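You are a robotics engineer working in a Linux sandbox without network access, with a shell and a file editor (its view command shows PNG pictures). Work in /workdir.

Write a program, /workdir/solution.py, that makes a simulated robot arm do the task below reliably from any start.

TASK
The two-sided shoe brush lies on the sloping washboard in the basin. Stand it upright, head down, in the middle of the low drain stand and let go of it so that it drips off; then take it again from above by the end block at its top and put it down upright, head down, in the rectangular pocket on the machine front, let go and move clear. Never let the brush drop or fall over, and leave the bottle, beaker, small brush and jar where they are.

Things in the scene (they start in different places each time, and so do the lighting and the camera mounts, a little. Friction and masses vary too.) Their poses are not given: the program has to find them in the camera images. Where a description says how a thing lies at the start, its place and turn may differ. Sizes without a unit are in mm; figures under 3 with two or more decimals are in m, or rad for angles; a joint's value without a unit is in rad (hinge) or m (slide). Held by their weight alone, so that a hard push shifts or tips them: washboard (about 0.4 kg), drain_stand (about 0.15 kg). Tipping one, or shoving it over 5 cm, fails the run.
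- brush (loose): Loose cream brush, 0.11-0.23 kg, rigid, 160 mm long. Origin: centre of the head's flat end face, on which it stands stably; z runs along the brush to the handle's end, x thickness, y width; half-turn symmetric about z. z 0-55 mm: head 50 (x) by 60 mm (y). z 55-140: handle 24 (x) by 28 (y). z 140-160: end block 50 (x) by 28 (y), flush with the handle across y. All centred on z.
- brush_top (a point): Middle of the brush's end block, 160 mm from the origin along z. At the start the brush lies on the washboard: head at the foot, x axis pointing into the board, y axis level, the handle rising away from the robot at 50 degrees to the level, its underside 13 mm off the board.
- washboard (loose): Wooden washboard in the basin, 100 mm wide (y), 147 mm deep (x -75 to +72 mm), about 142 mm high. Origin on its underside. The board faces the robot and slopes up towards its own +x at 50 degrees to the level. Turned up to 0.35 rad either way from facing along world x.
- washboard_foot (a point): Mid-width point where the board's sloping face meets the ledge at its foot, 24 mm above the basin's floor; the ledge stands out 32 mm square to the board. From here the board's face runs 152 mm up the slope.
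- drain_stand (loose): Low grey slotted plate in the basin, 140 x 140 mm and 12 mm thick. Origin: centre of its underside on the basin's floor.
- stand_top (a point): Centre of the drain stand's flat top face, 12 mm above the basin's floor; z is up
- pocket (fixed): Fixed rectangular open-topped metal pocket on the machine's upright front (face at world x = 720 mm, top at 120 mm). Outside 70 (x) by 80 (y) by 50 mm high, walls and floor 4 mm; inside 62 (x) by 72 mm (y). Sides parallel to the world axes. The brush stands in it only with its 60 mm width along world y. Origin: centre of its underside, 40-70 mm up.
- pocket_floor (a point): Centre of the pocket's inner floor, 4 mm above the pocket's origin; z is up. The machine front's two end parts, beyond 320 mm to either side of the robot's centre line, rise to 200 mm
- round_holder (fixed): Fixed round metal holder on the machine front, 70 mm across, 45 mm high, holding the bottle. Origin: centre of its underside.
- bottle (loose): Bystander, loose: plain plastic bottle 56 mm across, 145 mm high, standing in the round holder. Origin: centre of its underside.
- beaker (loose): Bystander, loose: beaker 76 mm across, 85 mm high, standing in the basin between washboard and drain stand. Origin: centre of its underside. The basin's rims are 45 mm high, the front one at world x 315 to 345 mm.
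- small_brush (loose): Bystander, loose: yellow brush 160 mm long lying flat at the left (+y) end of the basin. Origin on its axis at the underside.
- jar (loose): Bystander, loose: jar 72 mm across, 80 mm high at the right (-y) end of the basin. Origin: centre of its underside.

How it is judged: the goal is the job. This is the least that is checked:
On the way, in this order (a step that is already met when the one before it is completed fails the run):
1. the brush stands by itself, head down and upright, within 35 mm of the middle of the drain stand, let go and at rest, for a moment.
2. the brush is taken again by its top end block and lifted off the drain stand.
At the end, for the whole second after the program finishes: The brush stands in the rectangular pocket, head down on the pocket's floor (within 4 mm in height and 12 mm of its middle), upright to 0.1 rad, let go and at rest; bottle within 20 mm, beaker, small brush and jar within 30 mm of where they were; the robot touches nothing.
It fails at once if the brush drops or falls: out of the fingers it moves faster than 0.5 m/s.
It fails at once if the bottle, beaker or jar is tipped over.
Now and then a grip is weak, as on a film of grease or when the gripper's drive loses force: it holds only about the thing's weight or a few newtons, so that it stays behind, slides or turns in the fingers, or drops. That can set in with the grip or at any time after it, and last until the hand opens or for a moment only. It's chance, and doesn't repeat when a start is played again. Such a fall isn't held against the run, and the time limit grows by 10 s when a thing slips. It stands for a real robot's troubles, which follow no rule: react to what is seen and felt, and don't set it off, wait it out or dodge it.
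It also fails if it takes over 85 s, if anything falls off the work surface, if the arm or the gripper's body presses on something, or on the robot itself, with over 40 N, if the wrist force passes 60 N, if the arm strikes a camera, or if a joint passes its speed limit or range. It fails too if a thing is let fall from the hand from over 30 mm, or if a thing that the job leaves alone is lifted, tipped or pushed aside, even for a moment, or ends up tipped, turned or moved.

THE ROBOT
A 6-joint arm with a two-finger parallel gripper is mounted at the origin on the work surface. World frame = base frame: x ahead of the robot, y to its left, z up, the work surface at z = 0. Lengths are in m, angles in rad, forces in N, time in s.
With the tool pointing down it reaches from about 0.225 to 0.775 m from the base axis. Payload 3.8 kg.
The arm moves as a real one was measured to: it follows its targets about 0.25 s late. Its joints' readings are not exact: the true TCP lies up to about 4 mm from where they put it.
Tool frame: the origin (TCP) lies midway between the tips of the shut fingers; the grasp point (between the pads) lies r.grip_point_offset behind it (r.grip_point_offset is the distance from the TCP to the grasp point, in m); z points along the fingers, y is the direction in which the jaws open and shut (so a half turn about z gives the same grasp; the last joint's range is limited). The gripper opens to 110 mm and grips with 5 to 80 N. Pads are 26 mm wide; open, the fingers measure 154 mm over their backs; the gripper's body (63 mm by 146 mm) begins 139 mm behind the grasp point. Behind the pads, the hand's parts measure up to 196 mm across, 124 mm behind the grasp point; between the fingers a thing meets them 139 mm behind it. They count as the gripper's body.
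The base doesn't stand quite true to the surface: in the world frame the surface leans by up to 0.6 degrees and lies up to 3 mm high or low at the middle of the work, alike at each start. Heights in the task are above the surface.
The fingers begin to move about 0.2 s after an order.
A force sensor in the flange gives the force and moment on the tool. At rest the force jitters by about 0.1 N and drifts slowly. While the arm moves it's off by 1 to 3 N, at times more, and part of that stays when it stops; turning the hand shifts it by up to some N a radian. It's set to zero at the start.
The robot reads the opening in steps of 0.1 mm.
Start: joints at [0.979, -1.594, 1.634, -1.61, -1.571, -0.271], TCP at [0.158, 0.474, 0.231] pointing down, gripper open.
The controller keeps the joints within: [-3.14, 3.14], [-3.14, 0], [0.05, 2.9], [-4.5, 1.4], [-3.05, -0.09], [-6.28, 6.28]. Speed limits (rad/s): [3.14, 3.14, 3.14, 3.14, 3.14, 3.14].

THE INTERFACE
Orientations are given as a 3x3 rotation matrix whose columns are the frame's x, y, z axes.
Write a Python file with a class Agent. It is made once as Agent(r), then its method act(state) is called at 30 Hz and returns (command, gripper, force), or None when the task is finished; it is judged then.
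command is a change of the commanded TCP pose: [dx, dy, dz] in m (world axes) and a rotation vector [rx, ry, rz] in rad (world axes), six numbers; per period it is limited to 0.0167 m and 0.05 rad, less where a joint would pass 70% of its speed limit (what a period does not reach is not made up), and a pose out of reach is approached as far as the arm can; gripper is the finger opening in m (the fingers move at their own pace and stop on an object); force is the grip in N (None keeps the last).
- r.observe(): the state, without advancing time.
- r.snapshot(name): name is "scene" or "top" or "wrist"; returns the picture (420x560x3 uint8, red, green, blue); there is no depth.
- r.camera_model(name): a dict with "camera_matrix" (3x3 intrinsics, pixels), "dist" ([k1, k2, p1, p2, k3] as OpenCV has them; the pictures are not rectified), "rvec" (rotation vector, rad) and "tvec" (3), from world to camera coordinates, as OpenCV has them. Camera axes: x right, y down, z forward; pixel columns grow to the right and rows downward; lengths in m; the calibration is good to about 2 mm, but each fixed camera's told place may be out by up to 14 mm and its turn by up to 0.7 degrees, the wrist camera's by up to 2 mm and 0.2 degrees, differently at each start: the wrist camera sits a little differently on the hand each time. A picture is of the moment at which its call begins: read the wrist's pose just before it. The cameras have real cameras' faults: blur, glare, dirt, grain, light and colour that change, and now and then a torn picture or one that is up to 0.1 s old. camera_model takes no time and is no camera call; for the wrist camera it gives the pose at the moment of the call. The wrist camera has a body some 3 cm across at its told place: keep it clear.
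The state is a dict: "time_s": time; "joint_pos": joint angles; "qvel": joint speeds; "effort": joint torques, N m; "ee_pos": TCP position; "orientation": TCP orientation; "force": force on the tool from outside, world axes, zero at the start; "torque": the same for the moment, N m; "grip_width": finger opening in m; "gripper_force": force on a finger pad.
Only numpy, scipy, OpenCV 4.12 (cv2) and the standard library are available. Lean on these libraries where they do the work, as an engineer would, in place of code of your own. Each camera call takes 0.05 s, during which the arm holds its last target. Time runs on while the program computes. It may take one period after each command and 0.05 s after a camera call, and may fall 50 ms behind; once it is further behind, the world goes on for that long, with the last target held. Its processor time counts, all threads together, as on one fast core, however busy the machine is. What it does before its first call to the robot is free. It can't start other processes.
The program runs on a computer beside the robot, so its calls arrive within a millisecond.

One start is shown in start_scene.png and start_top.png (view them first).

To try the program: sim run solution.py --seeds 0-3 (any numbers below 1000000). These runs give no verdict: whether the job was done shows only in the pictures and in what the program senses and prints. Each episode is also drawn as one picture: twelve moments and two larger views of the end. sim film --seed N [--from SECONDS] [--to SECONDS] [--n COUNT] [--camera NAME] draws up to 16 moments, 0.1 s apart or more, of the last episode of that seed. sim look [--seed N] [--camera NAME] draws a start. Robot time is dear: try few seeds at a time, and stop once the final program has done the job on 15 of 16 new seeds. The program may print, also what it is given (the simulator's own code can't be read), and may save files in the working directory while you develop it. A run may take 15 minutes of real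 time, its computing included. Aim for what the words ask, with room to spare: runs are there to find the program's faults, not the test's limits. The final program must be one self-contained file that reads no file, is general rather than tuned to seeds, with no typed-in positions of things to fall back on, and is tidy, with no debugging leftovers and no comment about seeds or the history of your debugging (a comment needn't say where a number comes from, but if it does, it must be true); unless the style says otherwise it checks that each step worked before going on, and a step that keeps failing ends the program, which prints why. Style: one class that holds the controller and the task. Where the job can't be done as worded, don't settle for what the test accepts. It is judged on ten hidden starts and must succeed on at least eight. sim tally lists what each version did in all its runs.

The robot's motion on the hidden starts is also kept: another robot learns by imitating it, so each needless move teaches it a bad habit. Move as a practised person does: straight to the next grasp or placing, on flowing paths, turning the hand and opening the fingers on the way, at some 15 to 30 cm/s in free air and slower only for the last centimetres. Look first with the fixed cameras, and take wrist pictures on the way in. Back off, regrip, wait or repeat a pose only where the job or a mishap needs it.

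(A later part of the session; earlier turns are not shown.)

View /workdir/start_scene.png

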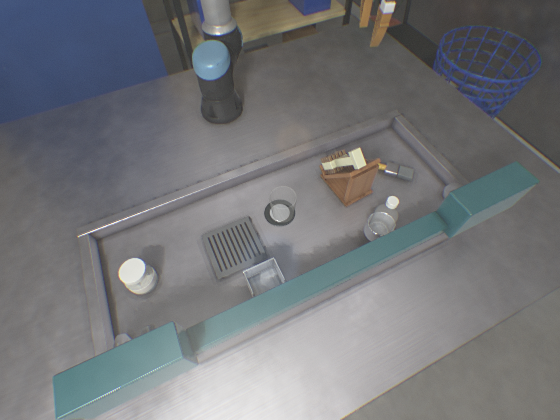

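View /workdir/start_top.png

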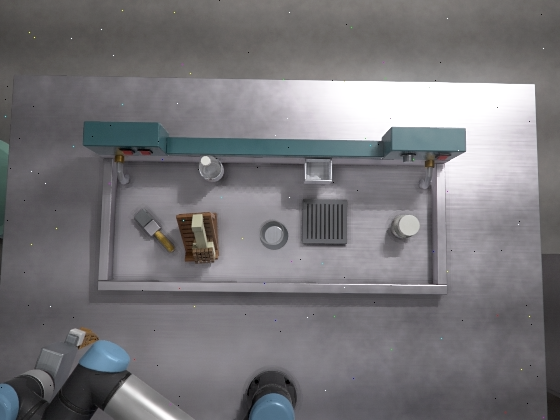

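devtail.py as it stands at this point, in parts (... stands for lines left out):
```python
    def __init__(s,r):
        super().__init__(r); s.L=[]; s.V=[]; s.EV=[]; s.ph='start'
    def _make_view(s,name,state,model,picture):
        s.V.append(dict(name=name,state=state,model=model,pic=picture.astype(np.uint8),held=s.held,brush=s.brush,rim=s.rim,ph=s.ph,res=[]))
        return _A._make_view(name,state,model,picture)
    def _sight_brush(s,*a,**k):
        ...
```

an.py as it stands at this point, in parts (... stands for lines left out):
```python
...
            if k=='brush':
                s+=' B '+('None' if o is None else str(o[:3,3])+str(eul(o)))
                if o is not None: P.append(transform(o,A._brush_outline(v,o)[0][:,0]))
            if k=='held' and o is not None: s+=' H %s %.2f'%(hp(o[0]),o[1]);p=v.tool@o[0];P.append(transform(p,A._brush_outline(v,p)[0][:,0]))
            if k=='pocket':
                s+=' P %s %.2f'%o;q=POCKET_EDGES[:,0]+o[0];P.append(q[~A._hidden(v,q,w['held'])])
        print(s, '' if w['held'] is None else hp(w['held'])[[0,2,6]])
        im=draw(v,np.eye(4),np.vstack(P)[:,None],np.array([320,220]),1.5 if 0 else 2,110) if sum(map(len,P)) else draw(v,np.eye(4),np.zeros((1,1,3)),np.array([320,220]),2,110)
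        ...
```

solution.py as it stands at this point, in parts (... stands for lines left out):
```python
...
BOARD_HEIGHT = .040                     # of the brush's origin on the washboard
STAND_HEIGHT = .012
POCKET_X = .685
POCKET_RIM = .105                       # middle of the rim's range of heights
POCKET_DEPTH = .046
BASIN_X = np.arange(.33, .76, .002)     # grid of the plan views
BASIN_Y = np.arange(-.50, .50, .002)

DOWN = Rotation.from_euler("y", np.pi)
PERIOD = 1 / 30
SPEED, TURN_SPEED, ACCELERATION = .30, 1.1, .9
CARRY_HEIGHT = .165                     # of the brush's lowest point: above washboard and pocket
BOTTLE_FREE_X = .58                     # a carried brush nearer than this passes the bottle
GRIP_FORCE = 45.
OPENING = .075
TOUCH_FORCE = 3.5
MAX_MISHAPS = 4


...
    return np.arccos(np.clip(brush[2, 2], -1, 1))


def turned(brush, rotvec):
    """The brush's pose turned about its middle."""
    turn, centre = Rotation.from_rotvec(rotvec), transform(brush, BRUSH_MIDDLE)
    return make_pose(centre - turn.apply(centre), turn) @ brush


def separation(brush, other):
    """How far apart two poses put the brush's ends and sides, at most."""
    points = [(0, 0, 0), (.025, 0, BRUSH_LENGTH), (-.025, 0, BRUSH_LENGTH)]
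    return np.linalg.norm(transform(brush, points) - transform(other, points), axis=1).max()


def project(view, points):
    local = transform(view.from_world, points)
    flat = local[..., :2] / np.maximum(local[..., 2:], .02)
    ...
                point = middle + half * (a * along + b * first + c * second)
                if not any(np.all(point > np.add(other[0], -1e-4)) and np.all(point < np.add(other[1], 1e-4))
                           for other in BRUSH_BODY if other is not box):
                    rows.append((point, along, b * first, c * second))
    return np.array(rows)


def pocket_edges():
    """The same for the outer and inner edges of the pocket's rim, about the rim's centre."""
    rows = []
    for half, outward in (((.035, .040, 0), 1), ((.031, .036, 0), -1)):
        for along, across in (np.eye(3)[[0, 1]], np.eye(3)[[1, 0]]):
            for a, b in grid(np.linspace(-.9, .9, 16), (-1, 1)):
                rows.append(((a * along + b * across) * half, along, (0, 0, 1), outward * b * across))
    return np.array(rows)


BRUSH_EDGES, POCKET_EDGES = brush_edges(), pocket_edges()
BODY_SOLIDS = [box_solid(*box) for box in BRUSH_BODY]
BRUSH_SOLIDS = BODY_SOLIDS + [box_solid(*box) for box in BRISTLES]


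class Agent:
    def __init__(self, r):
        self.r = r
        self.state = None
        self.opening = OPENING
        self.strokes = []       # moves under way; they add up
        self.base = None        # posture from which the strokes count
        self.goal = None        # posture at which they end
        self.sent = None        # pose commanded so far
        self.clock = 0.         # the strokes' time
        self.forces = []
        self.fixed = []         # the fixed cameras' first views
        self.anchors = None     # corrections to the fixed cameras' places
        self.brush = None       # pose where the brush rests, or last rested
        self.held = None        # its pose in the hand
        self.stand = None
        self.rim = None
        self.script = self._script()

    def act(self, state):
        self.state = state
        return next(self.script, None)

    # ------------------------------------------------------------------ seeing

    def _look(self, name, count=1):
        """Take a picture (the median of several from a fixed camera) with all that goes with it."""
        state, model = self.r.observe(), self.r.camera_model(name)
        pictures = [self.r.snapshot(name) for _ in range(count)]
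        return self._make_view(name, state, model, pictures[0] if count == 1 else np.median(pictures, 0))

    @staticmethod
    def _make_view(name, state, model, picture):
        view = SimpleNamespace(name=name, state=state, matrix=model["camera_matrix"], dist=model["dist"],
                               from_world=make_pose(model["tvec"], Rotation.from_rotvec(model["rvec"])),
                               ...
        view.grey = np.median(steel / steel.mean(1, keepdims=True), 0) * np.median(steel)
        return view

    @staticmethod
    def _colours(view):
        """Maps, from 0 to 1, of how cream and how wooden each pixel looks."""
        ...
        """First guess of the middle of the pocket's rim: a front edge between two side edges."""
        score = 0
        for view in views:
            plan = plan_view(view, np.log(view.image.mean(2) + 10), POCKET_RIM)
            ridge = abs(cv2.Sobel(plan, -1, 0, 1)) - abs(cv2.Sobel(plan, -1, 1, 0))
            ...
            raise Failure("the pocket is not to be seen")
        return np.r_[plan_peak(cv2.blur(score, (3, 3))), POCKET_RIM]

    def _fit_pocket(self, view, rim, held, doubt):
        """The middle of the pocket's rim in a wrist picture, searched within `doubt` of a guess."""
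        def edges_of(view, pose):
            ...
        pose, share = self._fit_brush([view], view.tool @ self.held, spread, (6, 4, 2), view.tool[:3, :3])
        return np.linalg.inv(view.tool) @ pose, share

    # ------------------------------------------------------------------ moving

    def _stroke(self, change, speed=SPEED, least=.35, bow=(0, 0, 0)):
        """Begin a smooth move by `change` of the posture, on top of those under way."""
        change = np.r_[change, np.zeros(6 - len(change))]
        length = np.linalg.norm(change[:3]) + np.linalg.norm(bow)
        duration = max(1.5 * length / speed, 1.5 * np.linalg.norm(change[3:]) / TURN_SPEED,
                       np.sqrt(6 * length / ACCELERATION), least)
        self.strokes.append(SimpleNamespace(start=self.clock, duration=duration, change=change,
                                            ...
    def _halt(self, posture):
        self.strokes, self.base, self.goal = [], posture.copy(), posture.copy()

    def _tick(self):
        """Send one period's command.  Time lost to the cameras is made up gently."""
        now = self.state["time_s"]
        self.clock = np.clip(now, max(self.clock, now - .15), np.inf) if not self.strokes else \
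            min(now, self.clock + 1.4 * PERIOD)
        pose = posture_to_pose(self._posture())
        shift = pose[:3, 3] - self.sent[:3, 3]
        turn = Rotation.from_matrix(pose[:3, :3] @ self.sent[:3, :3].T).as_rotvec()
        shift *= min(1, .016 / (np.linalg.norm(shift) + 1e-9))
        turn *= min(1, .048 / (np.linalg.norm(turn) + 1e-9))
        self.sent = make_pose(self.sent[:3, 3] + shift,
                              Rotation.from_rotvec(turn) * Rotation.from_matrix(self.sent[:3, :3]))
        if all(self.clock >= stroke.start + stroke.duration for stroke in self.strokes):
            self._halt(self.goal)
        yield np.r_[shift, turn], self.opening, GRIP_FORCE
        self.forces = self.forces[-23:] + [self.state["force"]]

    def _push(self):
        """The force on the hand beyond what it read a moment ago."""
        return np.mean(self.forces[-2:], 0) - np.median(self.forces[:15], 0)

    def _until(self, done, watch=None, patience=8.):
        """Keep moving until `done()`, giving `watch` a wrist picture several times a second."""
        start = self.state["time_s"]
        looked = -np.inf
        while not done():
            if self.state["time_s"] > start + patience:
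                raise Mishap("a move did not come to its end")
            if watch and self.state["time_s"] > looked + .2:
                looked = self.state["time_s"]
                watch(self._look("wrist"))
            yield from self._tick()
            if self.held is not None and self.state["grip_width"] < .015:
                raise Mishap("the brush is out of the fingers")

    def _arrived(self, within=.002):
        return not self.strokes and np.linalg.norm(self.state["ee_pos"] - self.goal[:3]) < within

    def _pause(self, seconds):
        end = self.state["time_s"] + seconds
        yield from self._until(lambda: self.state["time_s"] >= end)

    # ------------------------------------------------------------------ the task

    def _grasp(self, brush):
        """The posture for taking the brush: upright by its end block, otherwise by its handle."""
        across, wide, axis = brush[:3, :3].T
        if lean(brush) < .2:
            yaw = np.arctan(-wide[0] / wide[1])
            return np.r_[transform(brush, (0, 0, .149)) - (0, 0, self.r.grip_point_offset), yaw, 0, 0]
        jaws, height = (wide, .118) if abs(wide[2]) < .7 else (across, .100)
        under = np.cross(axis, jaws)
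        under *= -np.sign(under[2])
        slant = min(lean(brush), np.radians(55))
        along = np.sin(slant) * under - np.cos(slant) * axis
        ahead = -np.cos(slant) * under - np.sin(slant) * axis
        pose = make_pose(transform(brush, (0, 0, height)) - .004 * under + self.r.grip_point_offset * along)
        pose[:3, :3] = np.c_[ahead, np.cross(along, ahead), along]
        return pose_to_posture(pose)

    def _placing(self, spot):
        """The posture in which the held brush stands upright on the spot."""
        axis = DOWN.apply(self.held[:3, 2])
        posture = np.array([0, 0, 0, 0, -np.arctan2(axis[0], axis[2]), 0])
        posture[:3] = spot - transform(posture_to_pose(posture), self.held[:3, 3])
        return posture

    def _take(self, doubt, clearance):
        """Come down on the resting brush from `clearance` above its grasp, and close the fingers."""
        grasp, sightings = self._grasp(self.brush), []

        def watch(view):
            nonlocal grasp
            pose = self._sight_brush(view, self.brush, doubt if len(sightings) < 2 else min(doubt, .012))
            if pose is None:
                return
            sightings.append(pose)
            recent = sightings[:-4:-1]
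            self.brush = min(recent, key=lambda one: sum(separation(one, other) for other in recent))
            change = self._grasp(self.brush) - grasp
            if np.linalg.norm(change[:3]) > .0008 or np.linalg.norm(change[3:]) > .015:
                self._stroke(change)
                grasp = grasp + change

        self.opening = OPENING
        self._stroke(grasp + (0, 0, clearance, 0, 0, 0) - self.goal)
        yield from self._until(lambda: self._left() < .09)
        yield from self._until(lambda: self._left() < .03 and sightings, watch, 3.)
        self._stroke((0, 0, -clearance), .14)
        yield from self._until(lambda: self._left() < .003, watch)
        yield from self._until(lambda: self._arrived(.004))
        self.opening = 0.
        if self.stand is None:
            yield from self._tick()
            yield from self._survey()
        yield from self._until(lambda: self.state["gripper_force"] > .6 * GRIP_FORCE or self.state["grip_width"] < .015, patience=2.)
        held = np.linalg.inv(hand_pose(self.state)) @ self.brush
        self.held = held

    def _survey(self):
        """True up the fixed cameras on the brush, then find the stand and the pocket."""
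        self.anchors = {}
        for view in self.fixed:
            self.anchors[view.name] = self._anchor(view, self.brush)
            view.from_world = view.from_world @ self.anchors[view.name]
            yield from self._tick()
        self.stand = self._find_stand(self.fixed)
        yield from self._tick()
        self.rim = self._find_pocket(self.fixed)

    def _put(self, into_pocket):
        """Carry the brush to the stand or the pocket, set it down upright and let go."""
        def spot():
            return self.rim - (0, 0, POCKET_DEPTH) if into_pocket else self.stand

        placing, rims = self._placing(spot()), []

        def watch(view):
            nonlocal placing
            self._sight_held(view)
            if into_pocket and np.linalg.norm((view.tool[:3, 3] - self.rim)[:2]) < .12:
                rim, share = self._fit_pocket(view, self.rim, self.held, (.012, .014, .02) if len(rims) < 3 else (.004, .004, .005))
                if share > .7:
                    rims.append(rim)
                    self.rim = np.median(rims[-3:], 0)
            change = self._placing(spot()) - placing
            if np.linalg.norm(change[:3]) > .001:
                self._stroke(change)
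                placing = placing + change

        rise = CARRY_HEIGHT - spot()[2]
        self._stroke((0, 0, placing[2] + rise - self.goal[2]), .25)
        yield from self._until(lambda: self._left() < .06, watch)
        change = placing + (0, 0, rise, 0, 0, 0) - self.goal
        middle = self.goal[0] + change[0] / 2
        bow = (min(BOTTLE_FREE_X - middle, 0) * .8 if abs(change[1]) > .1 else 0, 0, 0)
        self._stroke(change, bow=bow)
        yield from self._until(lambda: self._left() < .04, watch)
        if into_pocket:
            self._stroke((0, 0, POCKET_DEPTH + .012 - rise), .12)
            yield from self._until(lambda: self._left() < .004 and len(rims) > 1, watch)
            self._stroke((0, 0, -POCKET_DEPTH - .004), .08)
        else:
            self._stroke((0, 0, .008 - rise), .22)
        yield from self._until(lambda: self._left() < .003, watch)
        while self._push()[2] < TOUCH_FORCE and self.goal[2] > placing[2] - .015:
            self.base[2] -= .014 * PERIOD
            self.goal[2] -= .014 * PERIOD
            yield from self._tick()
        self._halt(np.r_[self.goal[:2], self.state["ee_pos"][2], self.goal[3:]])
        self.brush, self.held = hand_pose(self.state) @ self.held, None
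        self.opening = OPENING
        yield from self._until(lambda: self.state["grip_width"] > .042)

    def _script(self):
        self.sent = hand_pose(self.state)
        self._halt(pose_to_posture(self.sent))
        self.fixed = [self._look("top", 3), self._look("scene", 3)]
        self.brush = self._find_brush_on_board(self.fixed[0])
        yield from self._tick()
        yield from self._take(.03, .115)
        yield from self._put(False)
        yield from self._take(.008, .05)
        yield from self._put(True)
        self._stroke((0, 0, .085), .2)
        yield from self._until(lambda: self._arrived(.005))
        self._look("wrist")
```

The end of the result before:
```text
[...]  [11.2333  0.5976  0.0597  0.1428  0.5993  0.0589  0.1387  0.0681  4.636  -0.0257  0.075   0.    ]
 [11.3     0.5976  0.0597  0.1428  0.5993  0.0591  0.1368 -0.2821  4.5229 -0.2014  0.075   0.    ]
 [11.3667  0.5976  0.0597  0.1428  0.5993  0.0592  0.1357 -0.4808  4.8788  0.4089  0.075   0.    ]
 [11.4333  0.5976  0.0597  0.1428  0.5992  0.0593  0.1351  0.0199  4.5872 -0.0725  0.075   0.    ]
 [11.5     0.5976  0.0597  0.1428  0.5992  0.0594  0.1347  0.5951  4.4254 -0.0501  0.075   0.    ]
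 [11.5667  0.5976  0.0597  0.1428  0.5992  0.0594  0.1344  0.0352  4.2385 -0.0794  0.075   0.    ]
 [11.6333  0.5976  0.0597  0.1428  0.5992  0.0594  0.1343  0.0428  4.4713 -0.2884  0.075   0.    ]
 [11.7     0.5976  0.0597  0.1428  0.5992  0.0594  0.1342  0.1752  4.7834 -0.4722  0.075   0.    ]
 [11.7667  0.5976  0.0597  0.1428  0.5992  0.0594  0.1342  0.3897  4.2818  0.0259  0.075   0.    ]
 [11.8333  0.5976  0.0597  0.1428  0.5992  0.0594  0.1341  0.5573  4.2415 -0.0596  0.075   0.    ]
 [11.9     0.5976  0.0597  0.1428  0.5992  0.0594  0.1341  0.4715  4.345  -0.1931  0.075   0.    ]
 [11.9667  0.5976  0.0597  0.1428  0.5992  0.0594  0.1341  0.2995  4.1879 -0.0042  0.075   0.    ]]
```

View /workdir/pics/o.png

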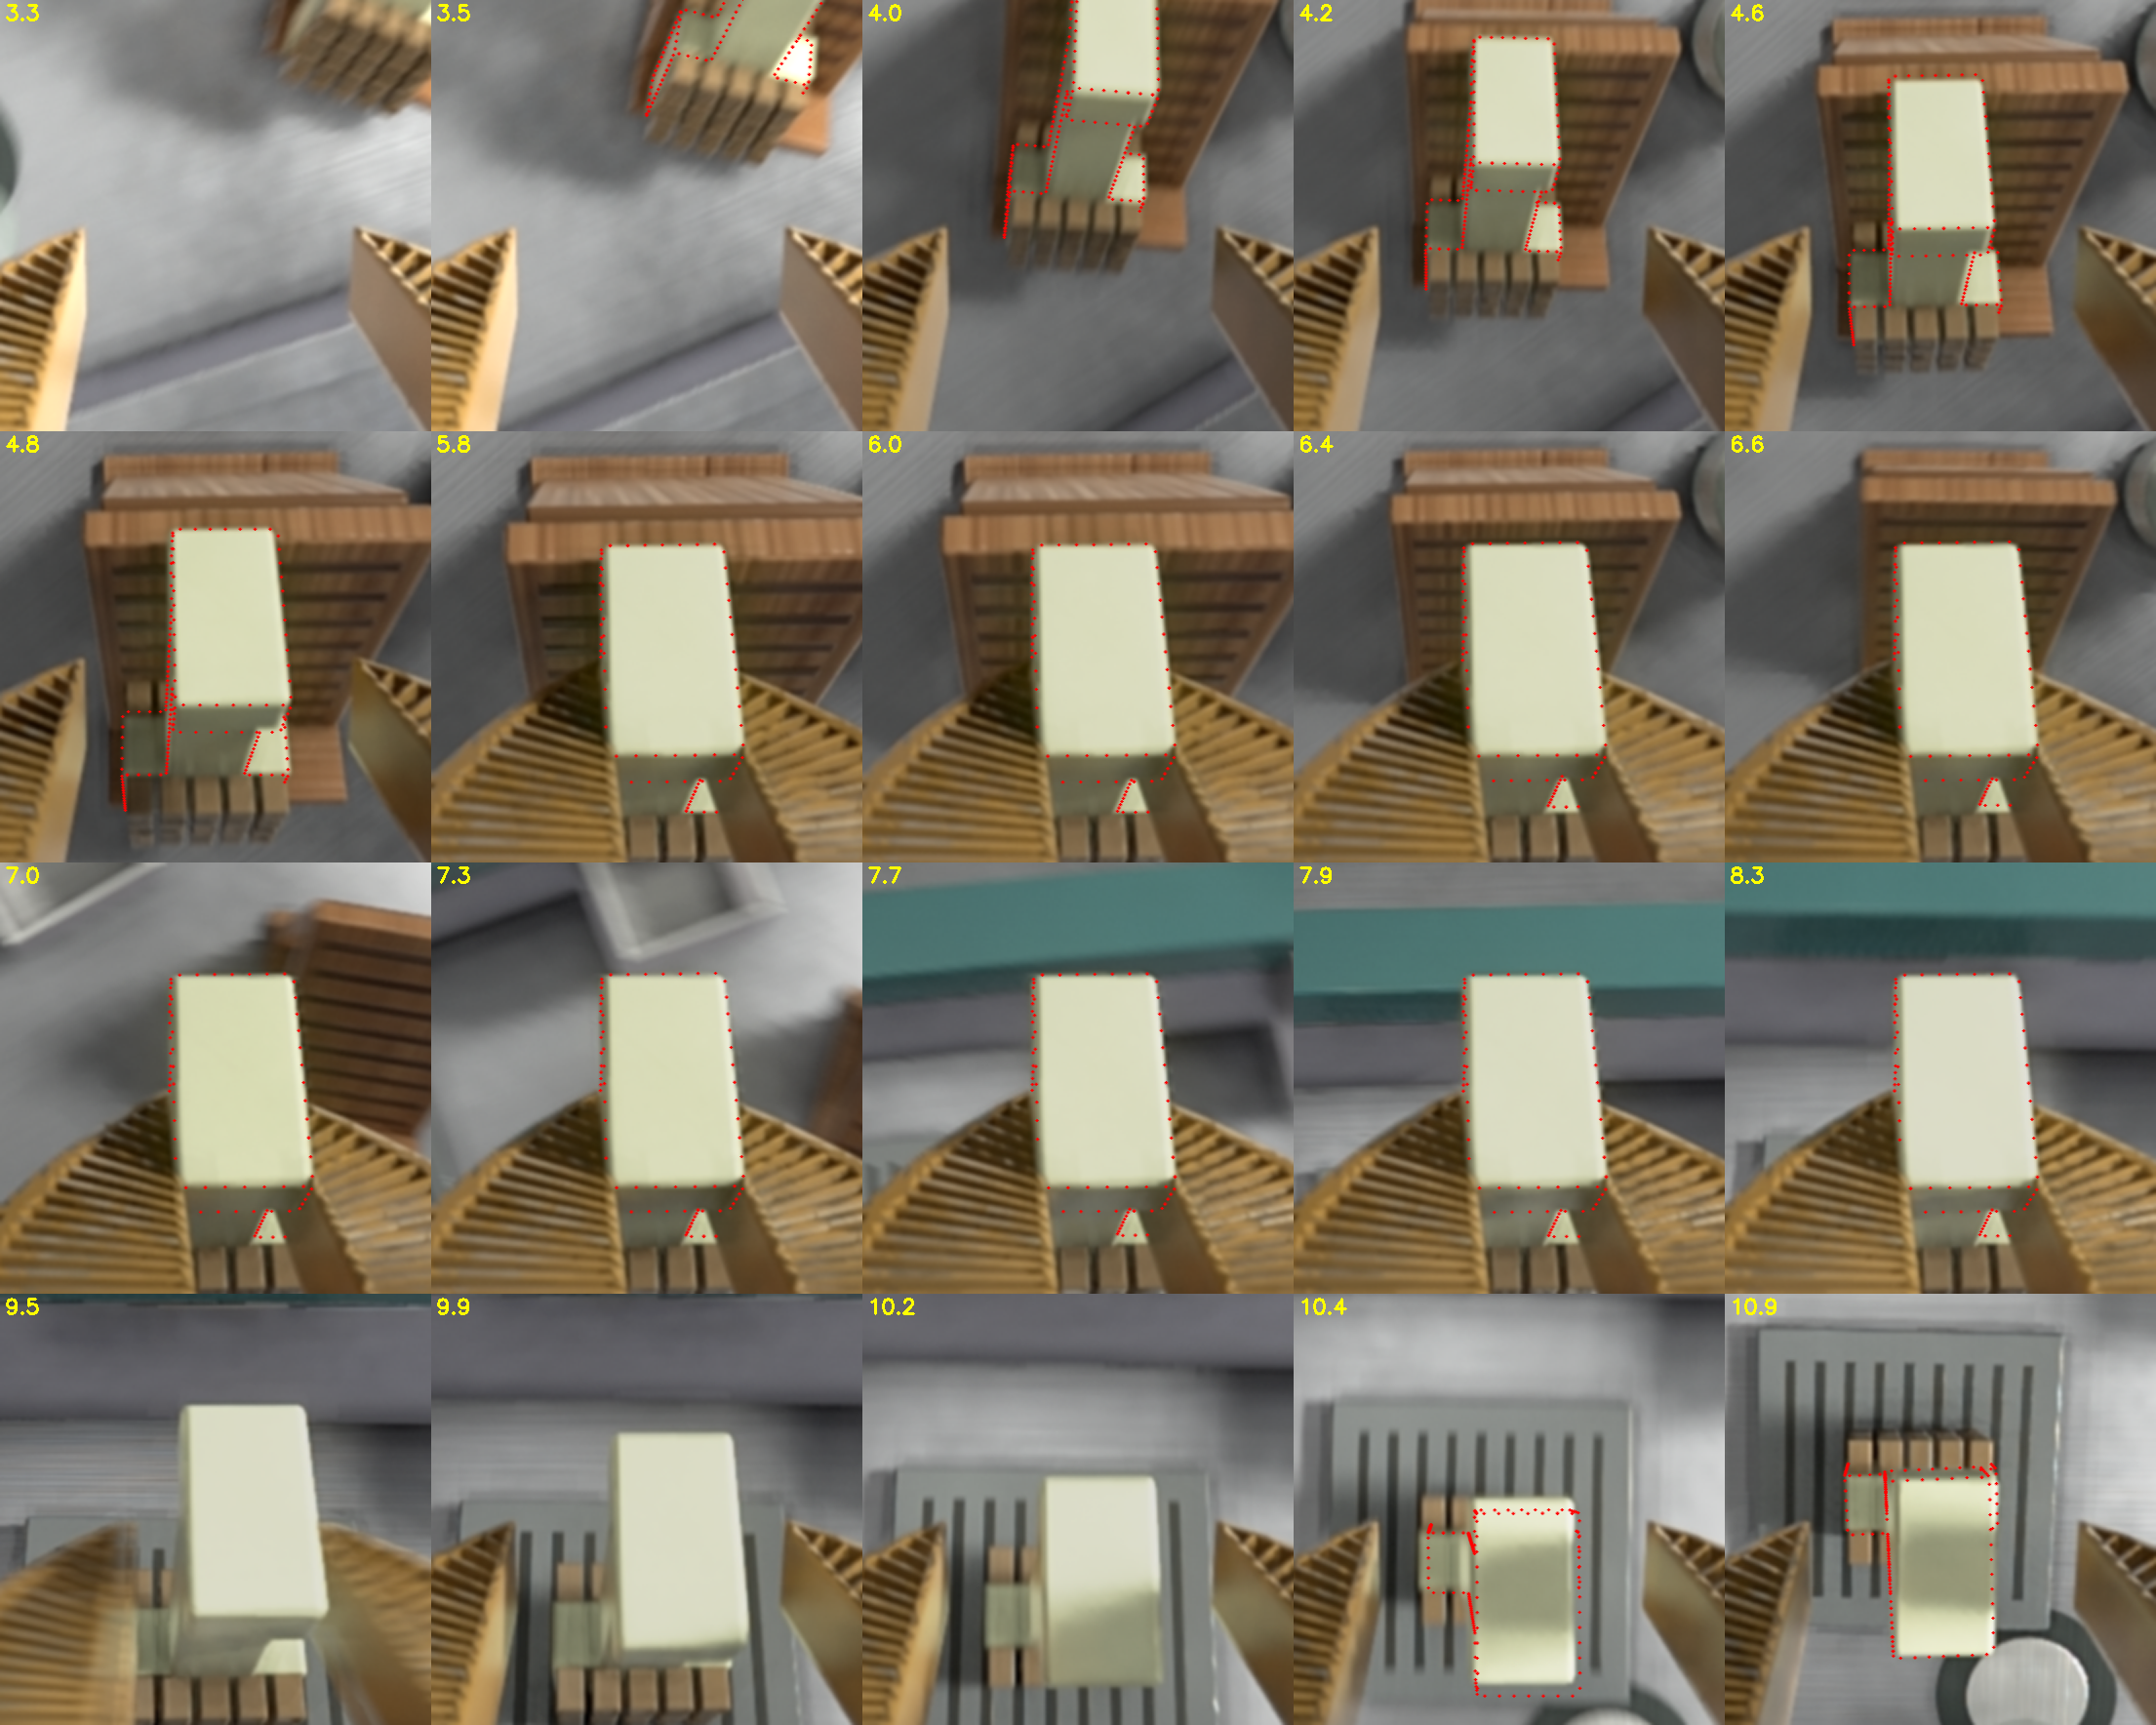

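```bash
cd /workdir; python3 - <<'E'
s=open('solution.py').read()
def sub(a,b):
    global s
    assert a in s,a
    s=s.replace(a,b,1)
def between(a,b,new):
    global s
    i=s.index(a);j=s.index(b,i) if b else len(s)
    s=s[:i]+new+s[j:]
sub('''                    rows.append((point, along, b * first, c * second))
    return''','''                    rows.append((point, along, b * first, c * second))
    for side, y in grid((-1, 1), span(.012, .003)):     # where the handle meets the bristles
        rows.append(((side * .0122, y, .055), (0, 1, 0), (side, 0, 0), (side, 0, 0)))
    return''')
between('def pocket_edges','BRUSH_EDGES, POCKET','''def pocket_edges():
    """Points and directions on the pocket's rim, outside and inside, and around its floor."""
    rows = []
    for half in ((.035, .040, 0), (.031, .036, 0), (.031, .036, -POCKET_DEPTH)):
        for along, across in (np.eye(3)[[0, 1]], np.eye(3)[[1, 0]]):
            for a, b in grid(np.linspace(-.9, .9, 14), (-1, 1)):
                rows.append(((a * along + b * across + (0, 0, 1)) * half, along))
    return np.array(rows)


''')
sub('''

class Agent''','''POCKET_SOLIDS = [box_solid((x0, y0, -.05), (x1, y1, 0)) for x0, y0, x1, y1 in (
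    (-.035, -.04, -.031, .04), (.031, -.04, .035, .04), (-.035, -.04, .035, -.036), (-.035, .036, .035, .04))]


class Agent''')
sub('''SPEED, TURN_SPEED, ACCELERATION = .30, 1.1, .9
''','''SPEED, ACCELERATION = .30, .9
TURN_SPEEDS = np.array([1.1, .75, .75])  # yaw, pitch, roll
WRIST_OFFSET = .30                      # from the fingertips back to the arm's wrist
''')
sub('''POCKET_RIM = .105                       # middle of the rim's range of heights
''','''RIM_HEIGHTS = np.arange(.086, .125, .002)   # at which the pocket's rim may be
''')
s=s.replace('POCKET_RIM','RIM_HEIGHTS.mean()')
sub('MAX_MISHAPS = 4','BUMP_FORCE = 10.\nMAX_MISHAPS = 5')
sub('''def project(view''','''def consensus(sightings, distance):
    """Of (estimate, doubt) pairs, the estimate nearest to all, the surer ones counting more."""
    return min(sightings, key=lambda one: sum(distance(one[0], other) / doubt for other, doubt in sightings))[0]


def project(view''')
between('    def __init__','    # ------------------------------------------------------------------ seeing','''    def __init__(self, r):
        self.r = r
        self.state = self.previous = None
        self.opening = OPENING
        self.strokes = []       # moves under way; they add up
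        self.base = None        # posture from which the strokes count
        self.goal = None        # posture at which they end
        self.sent = None        # pose commanded so far
        self.clock = 0.         # the strokes' time
        self.still = 0          # periods for which nothing has moved
        self.forces = []        # latest readings
        self.looked = -1.       # time of the last wrist picture
        self.fixed = []         # the fixed cameras' first views
        self.anchors = {}       # corrections to the fixed cameras' places
        self.brush = None       # pose in which the brush rests, or last rested
        self.held = None        # its pose in the hand, while it is held
        self.stand = None       # middle of the stand's top
        self.rim = None         # middle of the pocket's rim
        self.rim_votes = np.zeros(len(RIM_HEIGHTS))
        self.script = self._script()

    def act(self, state):
        self.previous, self.state = self.state or state, state
        return next(self.script, None)

''')
sub('''    @staticmethod
    def _colours''','''    def _doubt(self, view, point):
        """How far blur and a late picture may displace a point that the wrist camera sees."""
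        now, before = (transform(view.from_world @ view.tool @ np.linalg.inv(hand), point)
                       for hand in (view.tool, hand_pose(self.previous)))
        sideways = np.linalg.norm(np.cross(now - before, unit(now)))
        return .001 + .04 * sideways / max(view.state["time_s"] - self.previous["time_s"], PERIOD)

    @staticmethod
    def _colours''')
between('    def _fit_pocket','    # ------------------------------------------------------------------ moving','''    def _sight_pocket(self, view):
        """Vote on the rim's height from a wrist picture; return its middle at the best height, or None."""
        pose = make_pose([POCKET_X, self.rim[1], RIM_HEIGHTS.mean()])
        eye = np.linalg.inv(view.from_world @ pose)[:3, 3]
        edges = POCKET_EDGES[~blocked(eye, POCKET_EDGES[:, 0], POCKET_SOLIDS)]
        edges = edges[~self._hidden(view, self.rim + edges[:, 0], self.held)]
        if len(edges) < 45:
            return None
        pixels, normal, strength = self._profiles(view, pose, edges, 36)
        moved = project(view, transform(pose, edges[:, 0]) + .001 * np.eye(3)[:, None]) - pixels
        slopes = (np.sum(moved * normal, 2) / .001).astype(np.float32)
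        shifts = grid(RIM_HEIGHTS - pose[2, 3], span(.008, .001), span(.014, .001))[:, [1, 2, 0]]
        columns = 2 * shifts.astype(np.float32) @ slopes + strength.shape[1] // 2
        rows = np.zeros_like(columns) + np.arange(len(edges), dtype=np.float32)
        strength = strength / (strength + np.percentile(strength, 90) + .02)
        score = cv2.remap(strength, columns, rows, cv2.INTER_LINEAR).mean(1).reshape(len(RIM_HEIGHTS), -1)
        if score.max() < 1.6 * score.mean():
            return None
        self.rim_votes += score.max(1) * len(edges) / self._doubt(view, self.rim)
        level = self.rim_votes.argmax()
        return pose[:3, 3] + shifts.reshape(len(RIM_HEIGHTS), -1, 3)[level, score[level].argmax()]

    def _sight_brush(self, view, guess, doubt, tumbled=False):
        """The resting brush in a wrist picture, searched within `doubt` of a guess, or None."""
        turns = span(min(8 * doubt, .24), .08)
        shifts = grid(span(doubt, .002), span(doubt, .002), [0])
        score, pose = self._search_brush([view], [turned(guess, (0, 0, turn)) for turn in turns], shifts)
        spread = [.005, .005, .006, .08, .08, .1] if tumbled else [.005, .005, .001, .004, .004, .1]
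        pose, share = self._fit_brush([view], pose, spread, (6, 4, 2))
        return pose if score > .15 and share > .45 else None

    def _sight_held(self, view):
        """The brush's pose in the hand, where it can slide and swing between the pads, or None."""
        axes, spread = view.tool[:3, :3], [.003, .001, .003, .004, .05, .01]
        pose, share = self._fit_brush([view], view.tool @ self.held, spread, (5, 3, 2), axes)
        if share < .55:
            pad = transform(view.tool, (0, 0, -self.r.grip_point_offset))
            poses = [turned(view.tool @ self.held, angle * axes[:, 1], pad) for angle in span(.84, .14)]
            shifts = grid(span(.018, .003), [0], np.arange(-.012, .045, .005)) @ axes.T
            _, found = self._search_brush([view], poses, shifts)
            other, better = self._fit_brush([view], found, np.multiply(spread, (2, 1, 3, 1, 3, 1)), (9, 6, 4, 2), axes)
            if better > share + .1:
                pose, share = other, better
        return np.linalg.inv(view.tool) @ pose if share > .45 else None

    def _find_fallen_brush(self, views):
        """The brush's pose, however it lies, from both fixed cameras."""
        creams = [self._colours(view)[0] for view in views]
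        heights = np.arange(.02, .17, .02)
        votes = []
        for height in heights:
            top, scene = (cv2.blur(plan_view(view, cream, height), (25, 25)) for view, cream in zip(views, creams))
            votes.append(top * (scene + .2))
        votes = np.array(votes)
        corners = np.vstack([grid(*zip(*box)) for box in BRUSH_BODY + BRISTLES])
        ways = [Rotation.from_euler("ZYZ", angles, degrees=True) for angles in np.vstack([
            grid(np.arange(0, 360, 15), (40, 65, 90), (0, 90)), grid(np.arange(0, 180, 15), [0], [0])])]
        found = []
        for _ in range(2):
            middle = plan_peak(votes.max(0))
            votes[:, np.hypot(BASIN_X[:, None] - middle[0], BASIN_Y - middle[1]) < .08] = 0
            shifts = grid(span(.04, .005), span(.04, .005), (0, .012, .03, .05, .075))
            poses = [make_pose([*(middle - way.apply((0, 0, .085))[:2]), -way.apply(corners)[:, 2].min()], way)
                     for way in ways]
            found += [self._search_brush(views, [pose], shifts, .005) for pose in poses]
        best = (0, None)
        for _, pose in sorted(found, key=lambda one: -one[0])[:10]:
            pose, share = self._fit_brush(views, pose, [.006, .006, .006, .15, .15, .15], (3, 2, 1.5))
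            score = share * self._search_brush(views, [pose], np.zeros((1, 3)), .004)[0]
            if score > best[0]:
                best = (score, pose)
        if best[0] < .08:
            raise Mishap("the brush is not to be seen")
        return best[1]

''')
between('def turned','def separation','''def turned(brush, rotvec, centre=None):
    """The brush's pose turned about a point, by default its middle."""
    turn = Rotation.from_rotvec(rotvec)
    centre = transform(brush, BRUSH_MIDDLE) if centre is None else centre
    return make_pose(centre - turn.apply(centre), turn) @ brush


''')
sub('1.5 * np.linalg.norm(change[3:]) / TURN_SPEED','1.5 * np.linalg.norm(change[3:] / TURN_SPEEDS)')
between('    def _tick','    def _grasp','''    def _tick(self):
        """Send one period's command.  Time lost to the cameras is made up gently."""
        state = self.state
        self.clock = min(state["time_s"], max(self.clock + 1.3 * PERIOD, state["time_s"] - 1e3))
        if not self.strokes:
            self.clock = state["time_s"]
        # What the arm did not follow is not made up, so count from where it comes to rest.
        self.still = 0 if self.strokes or abs(state["qvel"]).max() > .015 else self.still + 1
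        if self.still > 6 and np.linalg.norm(self._push()) < TOUCH_FORCE:
            self.sent, self.still = hand_pose(state), 0
        pose = posture_to_pose(self._posture())
        shift = pose[:3, 3] - self.sent[:3, 3]
        turn = Rotation.from_matrix(pose[:3, :3] @ self.sent[:3, :3].T).as_rotvec()
        # The straighter the elbow, the faster it must turn for a given speed of the wrist.
        wrist = np.linalg.norm(shift - WRIST_OFFSET * np.cross(turn, pose[:3, 2]))
        scale = 1 / max(1, np.linalg.norm(shift) / .016, np.linalg.norm(turn) / .045,
                        wrist / (.014 * np.sin(np.clip(state["joint_pos"][2], .3, np.pi / 2))))
        self.sent = make_pose(self.sent[:3, 3] + scale * shift,
                              Rotation.from_rotvec(scale * turn) * Rotation.from_matrix(self.sent[:3, :3]))
        if all(self.clock >= stroke.start + stroke.duration for stroke in self.strokes):
            self._halt(self.goal)
        yield scale * np.r_[shift, turn], self.opening, GRIP_FORCE
        self.forces = self.forces[-23:] + [self.state["force"]]

    def _push(self):
        """The force on the hand beyond what it read a moment ago."""
        return self.forces[-1] - np.median(self.forces[:15], 0)

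    def _until(self, done, watch=None, patience=8., limit=BUMP_FORCE):
        """Keep moving until `done()`, giving `watch` a wrist picture several times a second."""
        start = self.state["time_s"]
        while not done():
            if self.state["time_s"] > start + patience:
                raise Mishap("a move did not come to its end")
            if watch and self.state["time_s"] > self.looked + .2:
                self.looked = self.state["time_s"]
                watch(self._look("wrist"))
            yield from self._tick()
            if self.held is not None and self.state["grip_width"] < .015:
                self.held = None
                raise Mishap("the brush is out of the fingers")
            if np.linalg.norm(self._push()) > limit:
                raise Mishap("the hand bumped into something")

    def _arrived(self, within, axes=3):
        return np.linalg.norm((self.state["ee_pos"] - self.goal[:3])[:axes]) < within

    def _pause(self, seconds):
        end = self.state["time_s"] + seconds
        yield from self._until(lambda: self.state["time_s"] >= end, limit=np.inf)

    # ------------------------------------------------------------------ the task

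''')
sub('self.clock = min(state["time_s"], max(self.clock + 1.3 * PERIOD, state["time_s"] - 1e3))\n        if not self.strokes:\n            self.clock = state["time_s"]\n',
    'self.clock = min(state["time_s"], self.clock + 1.3 * PERIOD) if self.strokes else state["time_s"]\n')
between('    def _grasp',None,'''    def _grasp(self, brush):
        """The posture for taking the brush: by its end block if it stands, otherwise by its handle."""
        across, wide, axis = brush[:3, :3].T
        if lean(brush) < STANDING:
            along = -axis if lean(brush) > .05 else np.array([0, 0, -1.])
            point = transform(brush, (0, 0, .149))
            ahead = unit(np.cross(wide * np.sign(wide @ self.sent[:3, 1]), along))
        else:
            jaws, height = (wide, .118) if abs(wide[2]) < .7 else (across, .100)
            under = np.cross(axis, jaws)
            under *= -np.sign(under[2])
            slant = min(lean(brush), np.radians(58))
            along = np.sin(slant) * under - np.cos(slant) * axis
            point = transform(brush, (0, 0, height)) - .004 * under
            ahead = -np.cos(slant) * under - np.sin(slant) * axis
        pose = make_pose(point + self.r.grip_point_offset * along)
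        pose[:3, :3] = np.c_[ahead, np.cross(along, ahead), along]
        pose[2, 3] = max(pose[2, 3], .012)
        return pose_to_posture(pose)

    def _placing(self, spot):
        """The posture in which the held brush stands upright on the spot."""
        axis = DOWN.apply(self.held[:3, 2])
        posture = np.array([0, 0, 0, 0, -np.arctan2(axis[0], axis[2]), 0])
        posture[:3] = spot - transform(posture_to_pose(posture), self.held[:3, 3])
        return posture

    def _stands_at(self, spot, within):
        """Whether the resting brush stands upright on the spot."""
        offset = self.brush[:3, 3] - spot
        return lean(self.brush) < .1 and np.linalg.norm(offset[:2]) < within and abs(offset[2]) < .015

    def _take(self, doubt, tumbled=False):
        """Come down on the resting brush, known to within `doubt`, and close the fingers on it."""
        grasp, sightings = self._grasp(self.brush), []
        sure = doubt < .01

        def watch(view):
            nonlocal grasp
            blur = self._doubt(view, transform(self.brush, BRUSH_MIDDLE))
            if sure and blur > .005:
                return
            pose = self._sight_brush(view, self.brush, doubt if len(sightings) < 2 else min(doubt, .012), tumbled)
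            if pose is None:
                return
            sightings.append((pose, blur))
            self.brush = consensus(sightings[-4:], separation)
            change = self._grasp(self.brush) - grasp
            change[3] = (change[3] + np.pi) % (2 * np.pi) - np.pi
            if np.linalg.norm(change[:3]) > .7 * blur or np.linalg.norm(change[3:]) > 20 * blur:
                self._stroke(change, least=.45)
                grasp = grasp + change

        self.opening = .06 if tumbled else OPENING
        clearance = .055 if sure else max(HOVER_HEIGHT - grasp[2], .07)
        self._stroke(grasp + (0, 0, clearance, 0, 0, 0) - self.goal)
        yield from self._until(lambda: self._left() < .07)
        if sure:
            yield from self._until(lambda: self._left() < .008)
        else:
            yield from self._until(lambda: self._left() < .03 and len(sightings) > 2 * tumbled, watch, 3.)
        self._stroke((0, 0, -clearance), .14, least=.75)
        yield from self._until(lambda: self._arrived(.012), watch)
        yield from self._until(lambda: len(sightings) > 1, watch, 1.5)
        yield from self._until(lambda: self._left() < .001 and self._arrived(.004))
        self.opening = 0.
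        if self.rim is None:
            yield from self._survey()
        try:
            yield from self._until(lambda: self.state["gripper_force"] > .6 * GRIP_FORCE, patience=1., limit=30.)
        except Mishap:
            raise Mishap("the grip is weak") from None
        if not .018 < self.state["grip_width"] < .034:
            raise Mishap("the fingers did not close on the brush")
        # The pads centre the brush and square it up.
        held = np.linalg.inv(hand_pose(self.state)) @ self.brush
        jaws = held[:3, abs(held[1, :2]).argmax()]
        held = turned(held, np.cross(jaws * np.sign(jaws[1]), (0, 1, 0)))
        held[1, 3] = 0
        self.held = held

    def _survey(self):
        """True up the fixed cameras on the brush, then find the stand and the pocket."""
        for view in self.fixed:
            yield from self._tick()
            self.anchors[view.name] = self._anchor(view, self.brush)
            view.from_world = view.from_world @ self.anchors[view.name]
        yield from self._tick()
        self.stand = self._find_stand(self.fixed)
        yield from self._tick()
        self.rim = self._find_pocket(self.fixed)

    def _put(self, into_pocket):
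        """Carry the brush to the stand or the pocket, set it down upright and let go."""
        def spot():
            if into_pocket:
                return self.rim - (0, 0, POCKET_DEPTH)
            return self.stand - (np.clip(self.stand[0] - STAND_FREE_X, 0, .015), 0, 0)

        def watch(view):
            nonlocal placing, height
            if self._follow_slip(view):
                if np.linalg.norm((view.tool @ self.held - self.brush)[:3, 3]) < .012:
                    self.held = None
                    raise Mishap("the brush stayed behind")
                if into_pocket and np.linalg.norm((view.tool[:3, 3] - self.stand)[:2]) < .05:
                    raise Mishap("the brush slid in the fingers")
            blur = self._doubt(view, self.rim)
            rim = self._sight_pocket(view) if blur < .008 and not inside else None
            if rim is not None:
                self.rim[2] = rim[2]
                if into_pocket and np.linalg.norm((view.tool[:3, 3] - rim)[:2]) < .07:
                    rims.append((rim[:2], blur))
                    self.rim[:2] = consensus(rims[-4:], lambda one, other: np.linalg.norm(one - other))
            change = self._placing(spot()) - placing
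            if np.linalg.norm(change[:3]) > .0012 or abs(change[4]) > .01:
                placing = placing + change
                if cruising:
                    height -= change[2] if into_pocket and abs(change[4]) < .01 else 0
                self._stroke(placing + (0, 0, height, 0, 0, 0) - self.goal if cruising else change, least=.45)

        placing, rims, inside, cruising = self._placing(spot()), [], False, False
        height = CARRY_HEIGHT - spot()[2]
        if np.linalg.norm((placing - self.goal)[:2]) > .03:
            self._stroke((0, 0, placing[2] + height - self.goal[2]), .25)
            yield from self._until(lambda: self._left() < .06, watch)
        else:
            height = max(self.goal[2] - placing[2], .02)
        change = placing + (0, 0, height, 0, 0, 0) - self.goal
        middle = self.goal[0] + change[0] / 2
        self._stroke(change, bow=(min(BOTTLE_FREE_X - middle, 0) * .8 * (abs(change[1]) > .1), 0, 0))
        yield from self._until(lambda: self._left() < .04 and self._turn_left() < .2, watch)

        def lower_to(above, speed):
            self._stroke((0, 0, placing[2] + above - self.goal[2]), speed)

        if into_pocket:
            lower_to(POCKET_DEPTH + .012, .08)
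            yield from self._until(lambda: self._left() < .012 and self._arrived(.004, 2) and len(rims) > 1, watch, 4.)
            lower_to(.007, .08)
            yield from self._until(lambda: self.state["ee_pos"][2] < placing[2] + POCKET_DEPTH, watch)
            inside = True
        else:
            lower_to(.005, .22)
        yield from self._until(lambda: self._left() < .003 or self._push()[2] > 2 * TOUCH_FORCE, watch, limit=np.inf)
        while self._push()[2] < TOUCH_FORCE and self.goal[2] > placing[2] - .015:
            self.base[2] -= CREEP_SPEED * PERIOD
            self.goal[2] -= CREEP_SPEED * PERIOD
            yield from self._tick()
        if self.state["ee_pos"][2] > placing[2] + .025:
            raise Mishap("the brush met something on the way down")
        self._halt(np.r_[self.goal[:2], self.state["ee_pos"][2] + .0003, self.goal[3:]])
        self.brush, self.held = hand_pose(self.state) @ self.held, None
        yield from self._pause(.06)
        self.opening = OPENING
        yield from self._until(lambda: self.state["grip_width"] > .032, limit=np.inf)

    def _follow_slip(self, view):
        """Check the held brush in a wrist picture; take over its new pose if it has slipped."""
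        held = self._sight_held(view)
        if held is None:
            return False
        shift = np.linalg.norm(transform(held, (0, 0, .15)) - transform(self.held, (0, 0, .15)))
        swing = np.linalg.norm(held[:3, 2] - self.held[:3, 2])
        if shift < .0045 and swing < .05:
            return False
        self.held = held
        return True

    def _leave(self):
        """Rise clear of the brush and see that it stands where it was put."""
        sightings = []

        def watch(view):
            pose = self._sight_brush(view, self.brush, .008)
            if pose is not None:
                sightings.append(pose)

        self._stroke((0, 0, .085), .2)
        yield from self._until(lambda: self._arrived(.05), limit=np.inf)
        yield from self._until(lambda: self._arrived(.005) and sightings, watch, 2.)
        self.brush = sightings[-1]

    def _recover(self):
        """After a mishap, get clear and find the brush again.  Returns whether it has tumbled."""
        self._halt(pose_to_posture(self.sent))
        if self.held is not None:
            self._stroke((0, 0, max(self.state["ee_pos"][2] + .01 - self.goal[2], 0)))
            yield from self._pause(.15)
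            self.forces = self.forces[-1:]
            return False
        self.opening = OPENING
        self._stroke((0, 0, max(self.state["ee_pos"][2] - self.goal[2], 0)))
        yield from self._pause(.6)
        pose = self._sight_brush(self._look("wrist"), self.brush, .014)
        if pose is not None:
            self.brush = pose
            return False
        self._stroke((0, 0, max(HOVER_HEIGHT + .03 - self.goal[2], 0)))
        yield from self._until(lambda: self._left() < .03, limit=np.inf)
        side = np.copysign(max(abs(self.goal[1]), .22), self.goal[1])
        self._stroke(np.array([.26, side, HOVER_HEIGHT + .03, 0, 0, 0]) - self.goal)
        yield from self._until(lambda: self._arrived(.02))
        views = [self._look(name, 3) for name in ("top", "scene")]
        for view in views:
            view.from_world = view.from_world @ self.anchors.get(view.name, np.eye(4))
        self.brush = self._find_fallen_brush(views)
        yield from self._tick()
        return True

    def _in_pocket(self):
        return self.rim is not None and self._stands_at(self.rim - (0, 0, POCKET_DEPTH), .012)

    def _job(self):
        self.fixed = [self._look("top", 3), self._look("scene", 3)]
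        self.brush = self._find_brush_on_board(self.fixed[0])
        yield from self._tick()
        doubt, tumbled, drained, mishaps, upset = .03, False, False, 0, False
        while True:
            try:
                if upset:
                    tumbled = (yield from self._recover()) or tumbled
                    doubt, upset = .02 if tumbled else .008, False
                    if self.held is None and drained and self._in_pocket():
                        return
                if self.held is None:
                    yield from self._take(doubt, tumbled)
                    drained = drained or self._stands_at(self.stand, .03)
                    into_pocket = drained and lean(self.brush) < STANDING
                else:
                    into_pocket = into_pocket and np.linalg.norm((self.state["ee_pos"] - self.rim)[:2]) < .04
                yield from self._put(into_pocket)
                doubt, tumbled = .008, False
                if into_pocket:
                    yield from self._leave()
                    if self._in_pocket():
                        return
                    raise Mishap("the brush is not seated in the pocket")
            except Mishap as mishap:
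                mishaps, upset = mishaps + 1, True
                print(f"{self.state['time_s']:.1f} s: {mishap}")
                if mishaps > MAX_MISHAPS:
                    raise Failure(f"{mishaps} mishaps, the last being that {mishap}") from None

    def _script(self):
        self.sent = hand_pose(self.state)
        self._halt(pose_to_posture(self.sent))
        self.forces = [self.state["force"]]
        try:
            yield from self._job()
            print("Done: the brush stands in the pocket.")
        except Failure as failure:
            print(f"Stopped: {failure}.")
''')
between('''                placing = placing + change
                if cruising''','''        height = CARRY''','''                placing = placing + change
                self._stroke(change, least=.45)

        placing, rims, inside = self._placing(spot()), [], False
''')
sub('nonlocal placing, height','nonlocal placing')
sub('''    def _halt''','''    def _turn_left(self):
        return np.linalg.norm((self.goal - self._posture())[3:])

    def _halt''')
sub('''GRIP_FORCE =''','''STAND_FREE_X = .605                     # a brush set down nearer than this is clear of the holders
HOVER_HEIGHT = .23                      # of the empty fingertips: above all that is in the basin
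STANDING = .25                          # lean up to which the brush is taken by its top
CREEP_SPEED = .014
GRIP_FORCE =''')
open('solution.py','w').write(s)
s=open('devtail.py').read()
s=s.replace('_fit_pocket','_sight_pocket').replace('rim=s.rim,ph','rim=None if s.rim is None else s.rim.copy(),prev=s.previous,ph')
open('devtail.py','w').write(s)
s=open('an.py').read()
s=s.replace("s+=' H %s %.2f'%(hp(o[0]),o[1]);p=v.tool@o[0]","s+=' H %s'%(hp(o));p=v.tool@o").replace("if k=='pocket':","if k=='pocket' and o is not None:").replace("s+=' P %s %.2f'%o;q=POCKET_EDGES[:,0]+o[0]","s+=' P %s'%o;q=POCKET_EDGES[:,0]+o")
open('an.py','w').write(s)
E
cat > t2.py <<'E'
from an import *
D=pickle.load(open('d/r403_406.pk','rb'))
for w in D['V']:
    if w['name']=='wrist' and w['state']['time_s']>9.4:
        v=A._make_view('wrist',w['state'],w['model'],w['pic'])
        sc,p=A._search_brush([v],[w['brush']],grid(span(.008,.002),span(.008,.002),[0]));q,sh=A._fit_brush([v],p,[.005, .005, .001, .004, .004, .1],(6,4,2));print(w['state']['time_s'],v.grey,sc,sh,p[:3,3],q[:3,3],eul(q))
D=pickle.load(open('d/r701_646.pk','rb'));A.rim_votes=np.zeros(20);A.rim=np.array([.685,.17,.105]);A._doubt=lambda *a:.001
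for w in D['V']:
    if w['name']=='wrist':
        v=A._make_view('wrist',w['state'],w['model'],w['pic']);A.held=w['held'];A.rim_votes*=0;t=time.time();o=A._sight_pocket(v)
        if o is not None: print(w['state']['time_s'],o,time.time()-t)
E
OMP_NUM_THREADS=1 python3 t2.py
```

```text
9.5 [116.1858 118.6788 120.819 ] 0.6408694874156605 0.3878787878787879 [0.598  0.056  0.0131] [0.5987 0.0559 0.0128] [-0.011  -0.001  -0.0095]
9.7167 [115.3515 117.8776 120.0945] 0.42518203112543845 0.3696969696969697 [0.6    0.054  0.0131] [0.5988 0.0551 0.0129] [-0.0032 -0.0007 -0.0088]
9.9333 [116.8014 119.2065 121.2715] 0.46569502981085525 0.42038216560509556 [0.6    0.054  0.0131] [0.5987 0.0548 0.0131] [ 0.0229  0.0006 -0.0082]
10.15 [129.9202 132.3857 133.2827] 0.7342014672621241 0.552 [0.598  0.054  0.0131] [0.5983 0.0553 0.0133] [ 0.0223  0.0007 -0.0082]
10.3667 [127.5971 131.2344 129.8286] 0.9009606690533394 0.7218045112781954 [0.598  0.058  0.0131] [0.5983 0.0583 0.0131] [ 0.016   0.0012 -0.0069]
10.45 [131.8378 135.3771 133.7014] 0.709202122043919 0.6620689655172414 [0.5944 0.0563 0.0127] [0.5976 0.0564 0.0127] [ 0.021   0.0014 -0.0069]
10.6667 [132.5235 134.0133 133.5529] 0.5470327094749168 0.5782312925170068 [0.5961 0.0557 0.0126] [0.5975 0.0561 0.0125] [ 0.0061  0.0021 -0.0076]
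10.8833 [133.7311 135.1429 134.6913] 0.6195925091384747 0.5170068027210885 [0.5964 0.0563 0.0127] [0.5982 0.0557 0.0126] [-0.008   0.0009 -0.0078]
4.9 [0.688 0.167 0.112] 0.006108283996582031
5.1167 [0.686 0.166 0.124] 0.011807441711425781
5.3333 [0.687 0.166 0.124] 0.015007734298706055
5.55 [0.689 0.168 0.12 ] 0.018634557723999023
5.6667 [0.687 0.167 0.124] 0.013176679611206055
5.8833 [0.687 0.163 0.124] 0.011936664581298828
6.1 [0.687 0.16  0.124] 0.011354207992553711
6.3167 [0.686 0.159 0.124] 0.005720853805541992
11.0833 [0.693 0.184 0.124] 0.0095062255859375
11.3 [0.693 0.178 0.122] 0.017243385314941406
11.7333 [0.69  0.17  0.122] 0.012820720672607422
11.95 [0.691 0.173 0.124] 0.009371280670166016
12.1667 [0.685 0.166 0.12 ] 0.008442878723144531
12.3833 [0.685 0.165 0.124] 0.009630680084228516
12.6 [0.685 0.165 0.124] 0.008499860763549805
12.8167 [0.684 0.165 0.118] 0.009209632873535156
13.0333 [0.685 0.166 0.122] 0.007681846618652344
14.7167 [0.685 0.165 0.122] 0.019048213958740234
```

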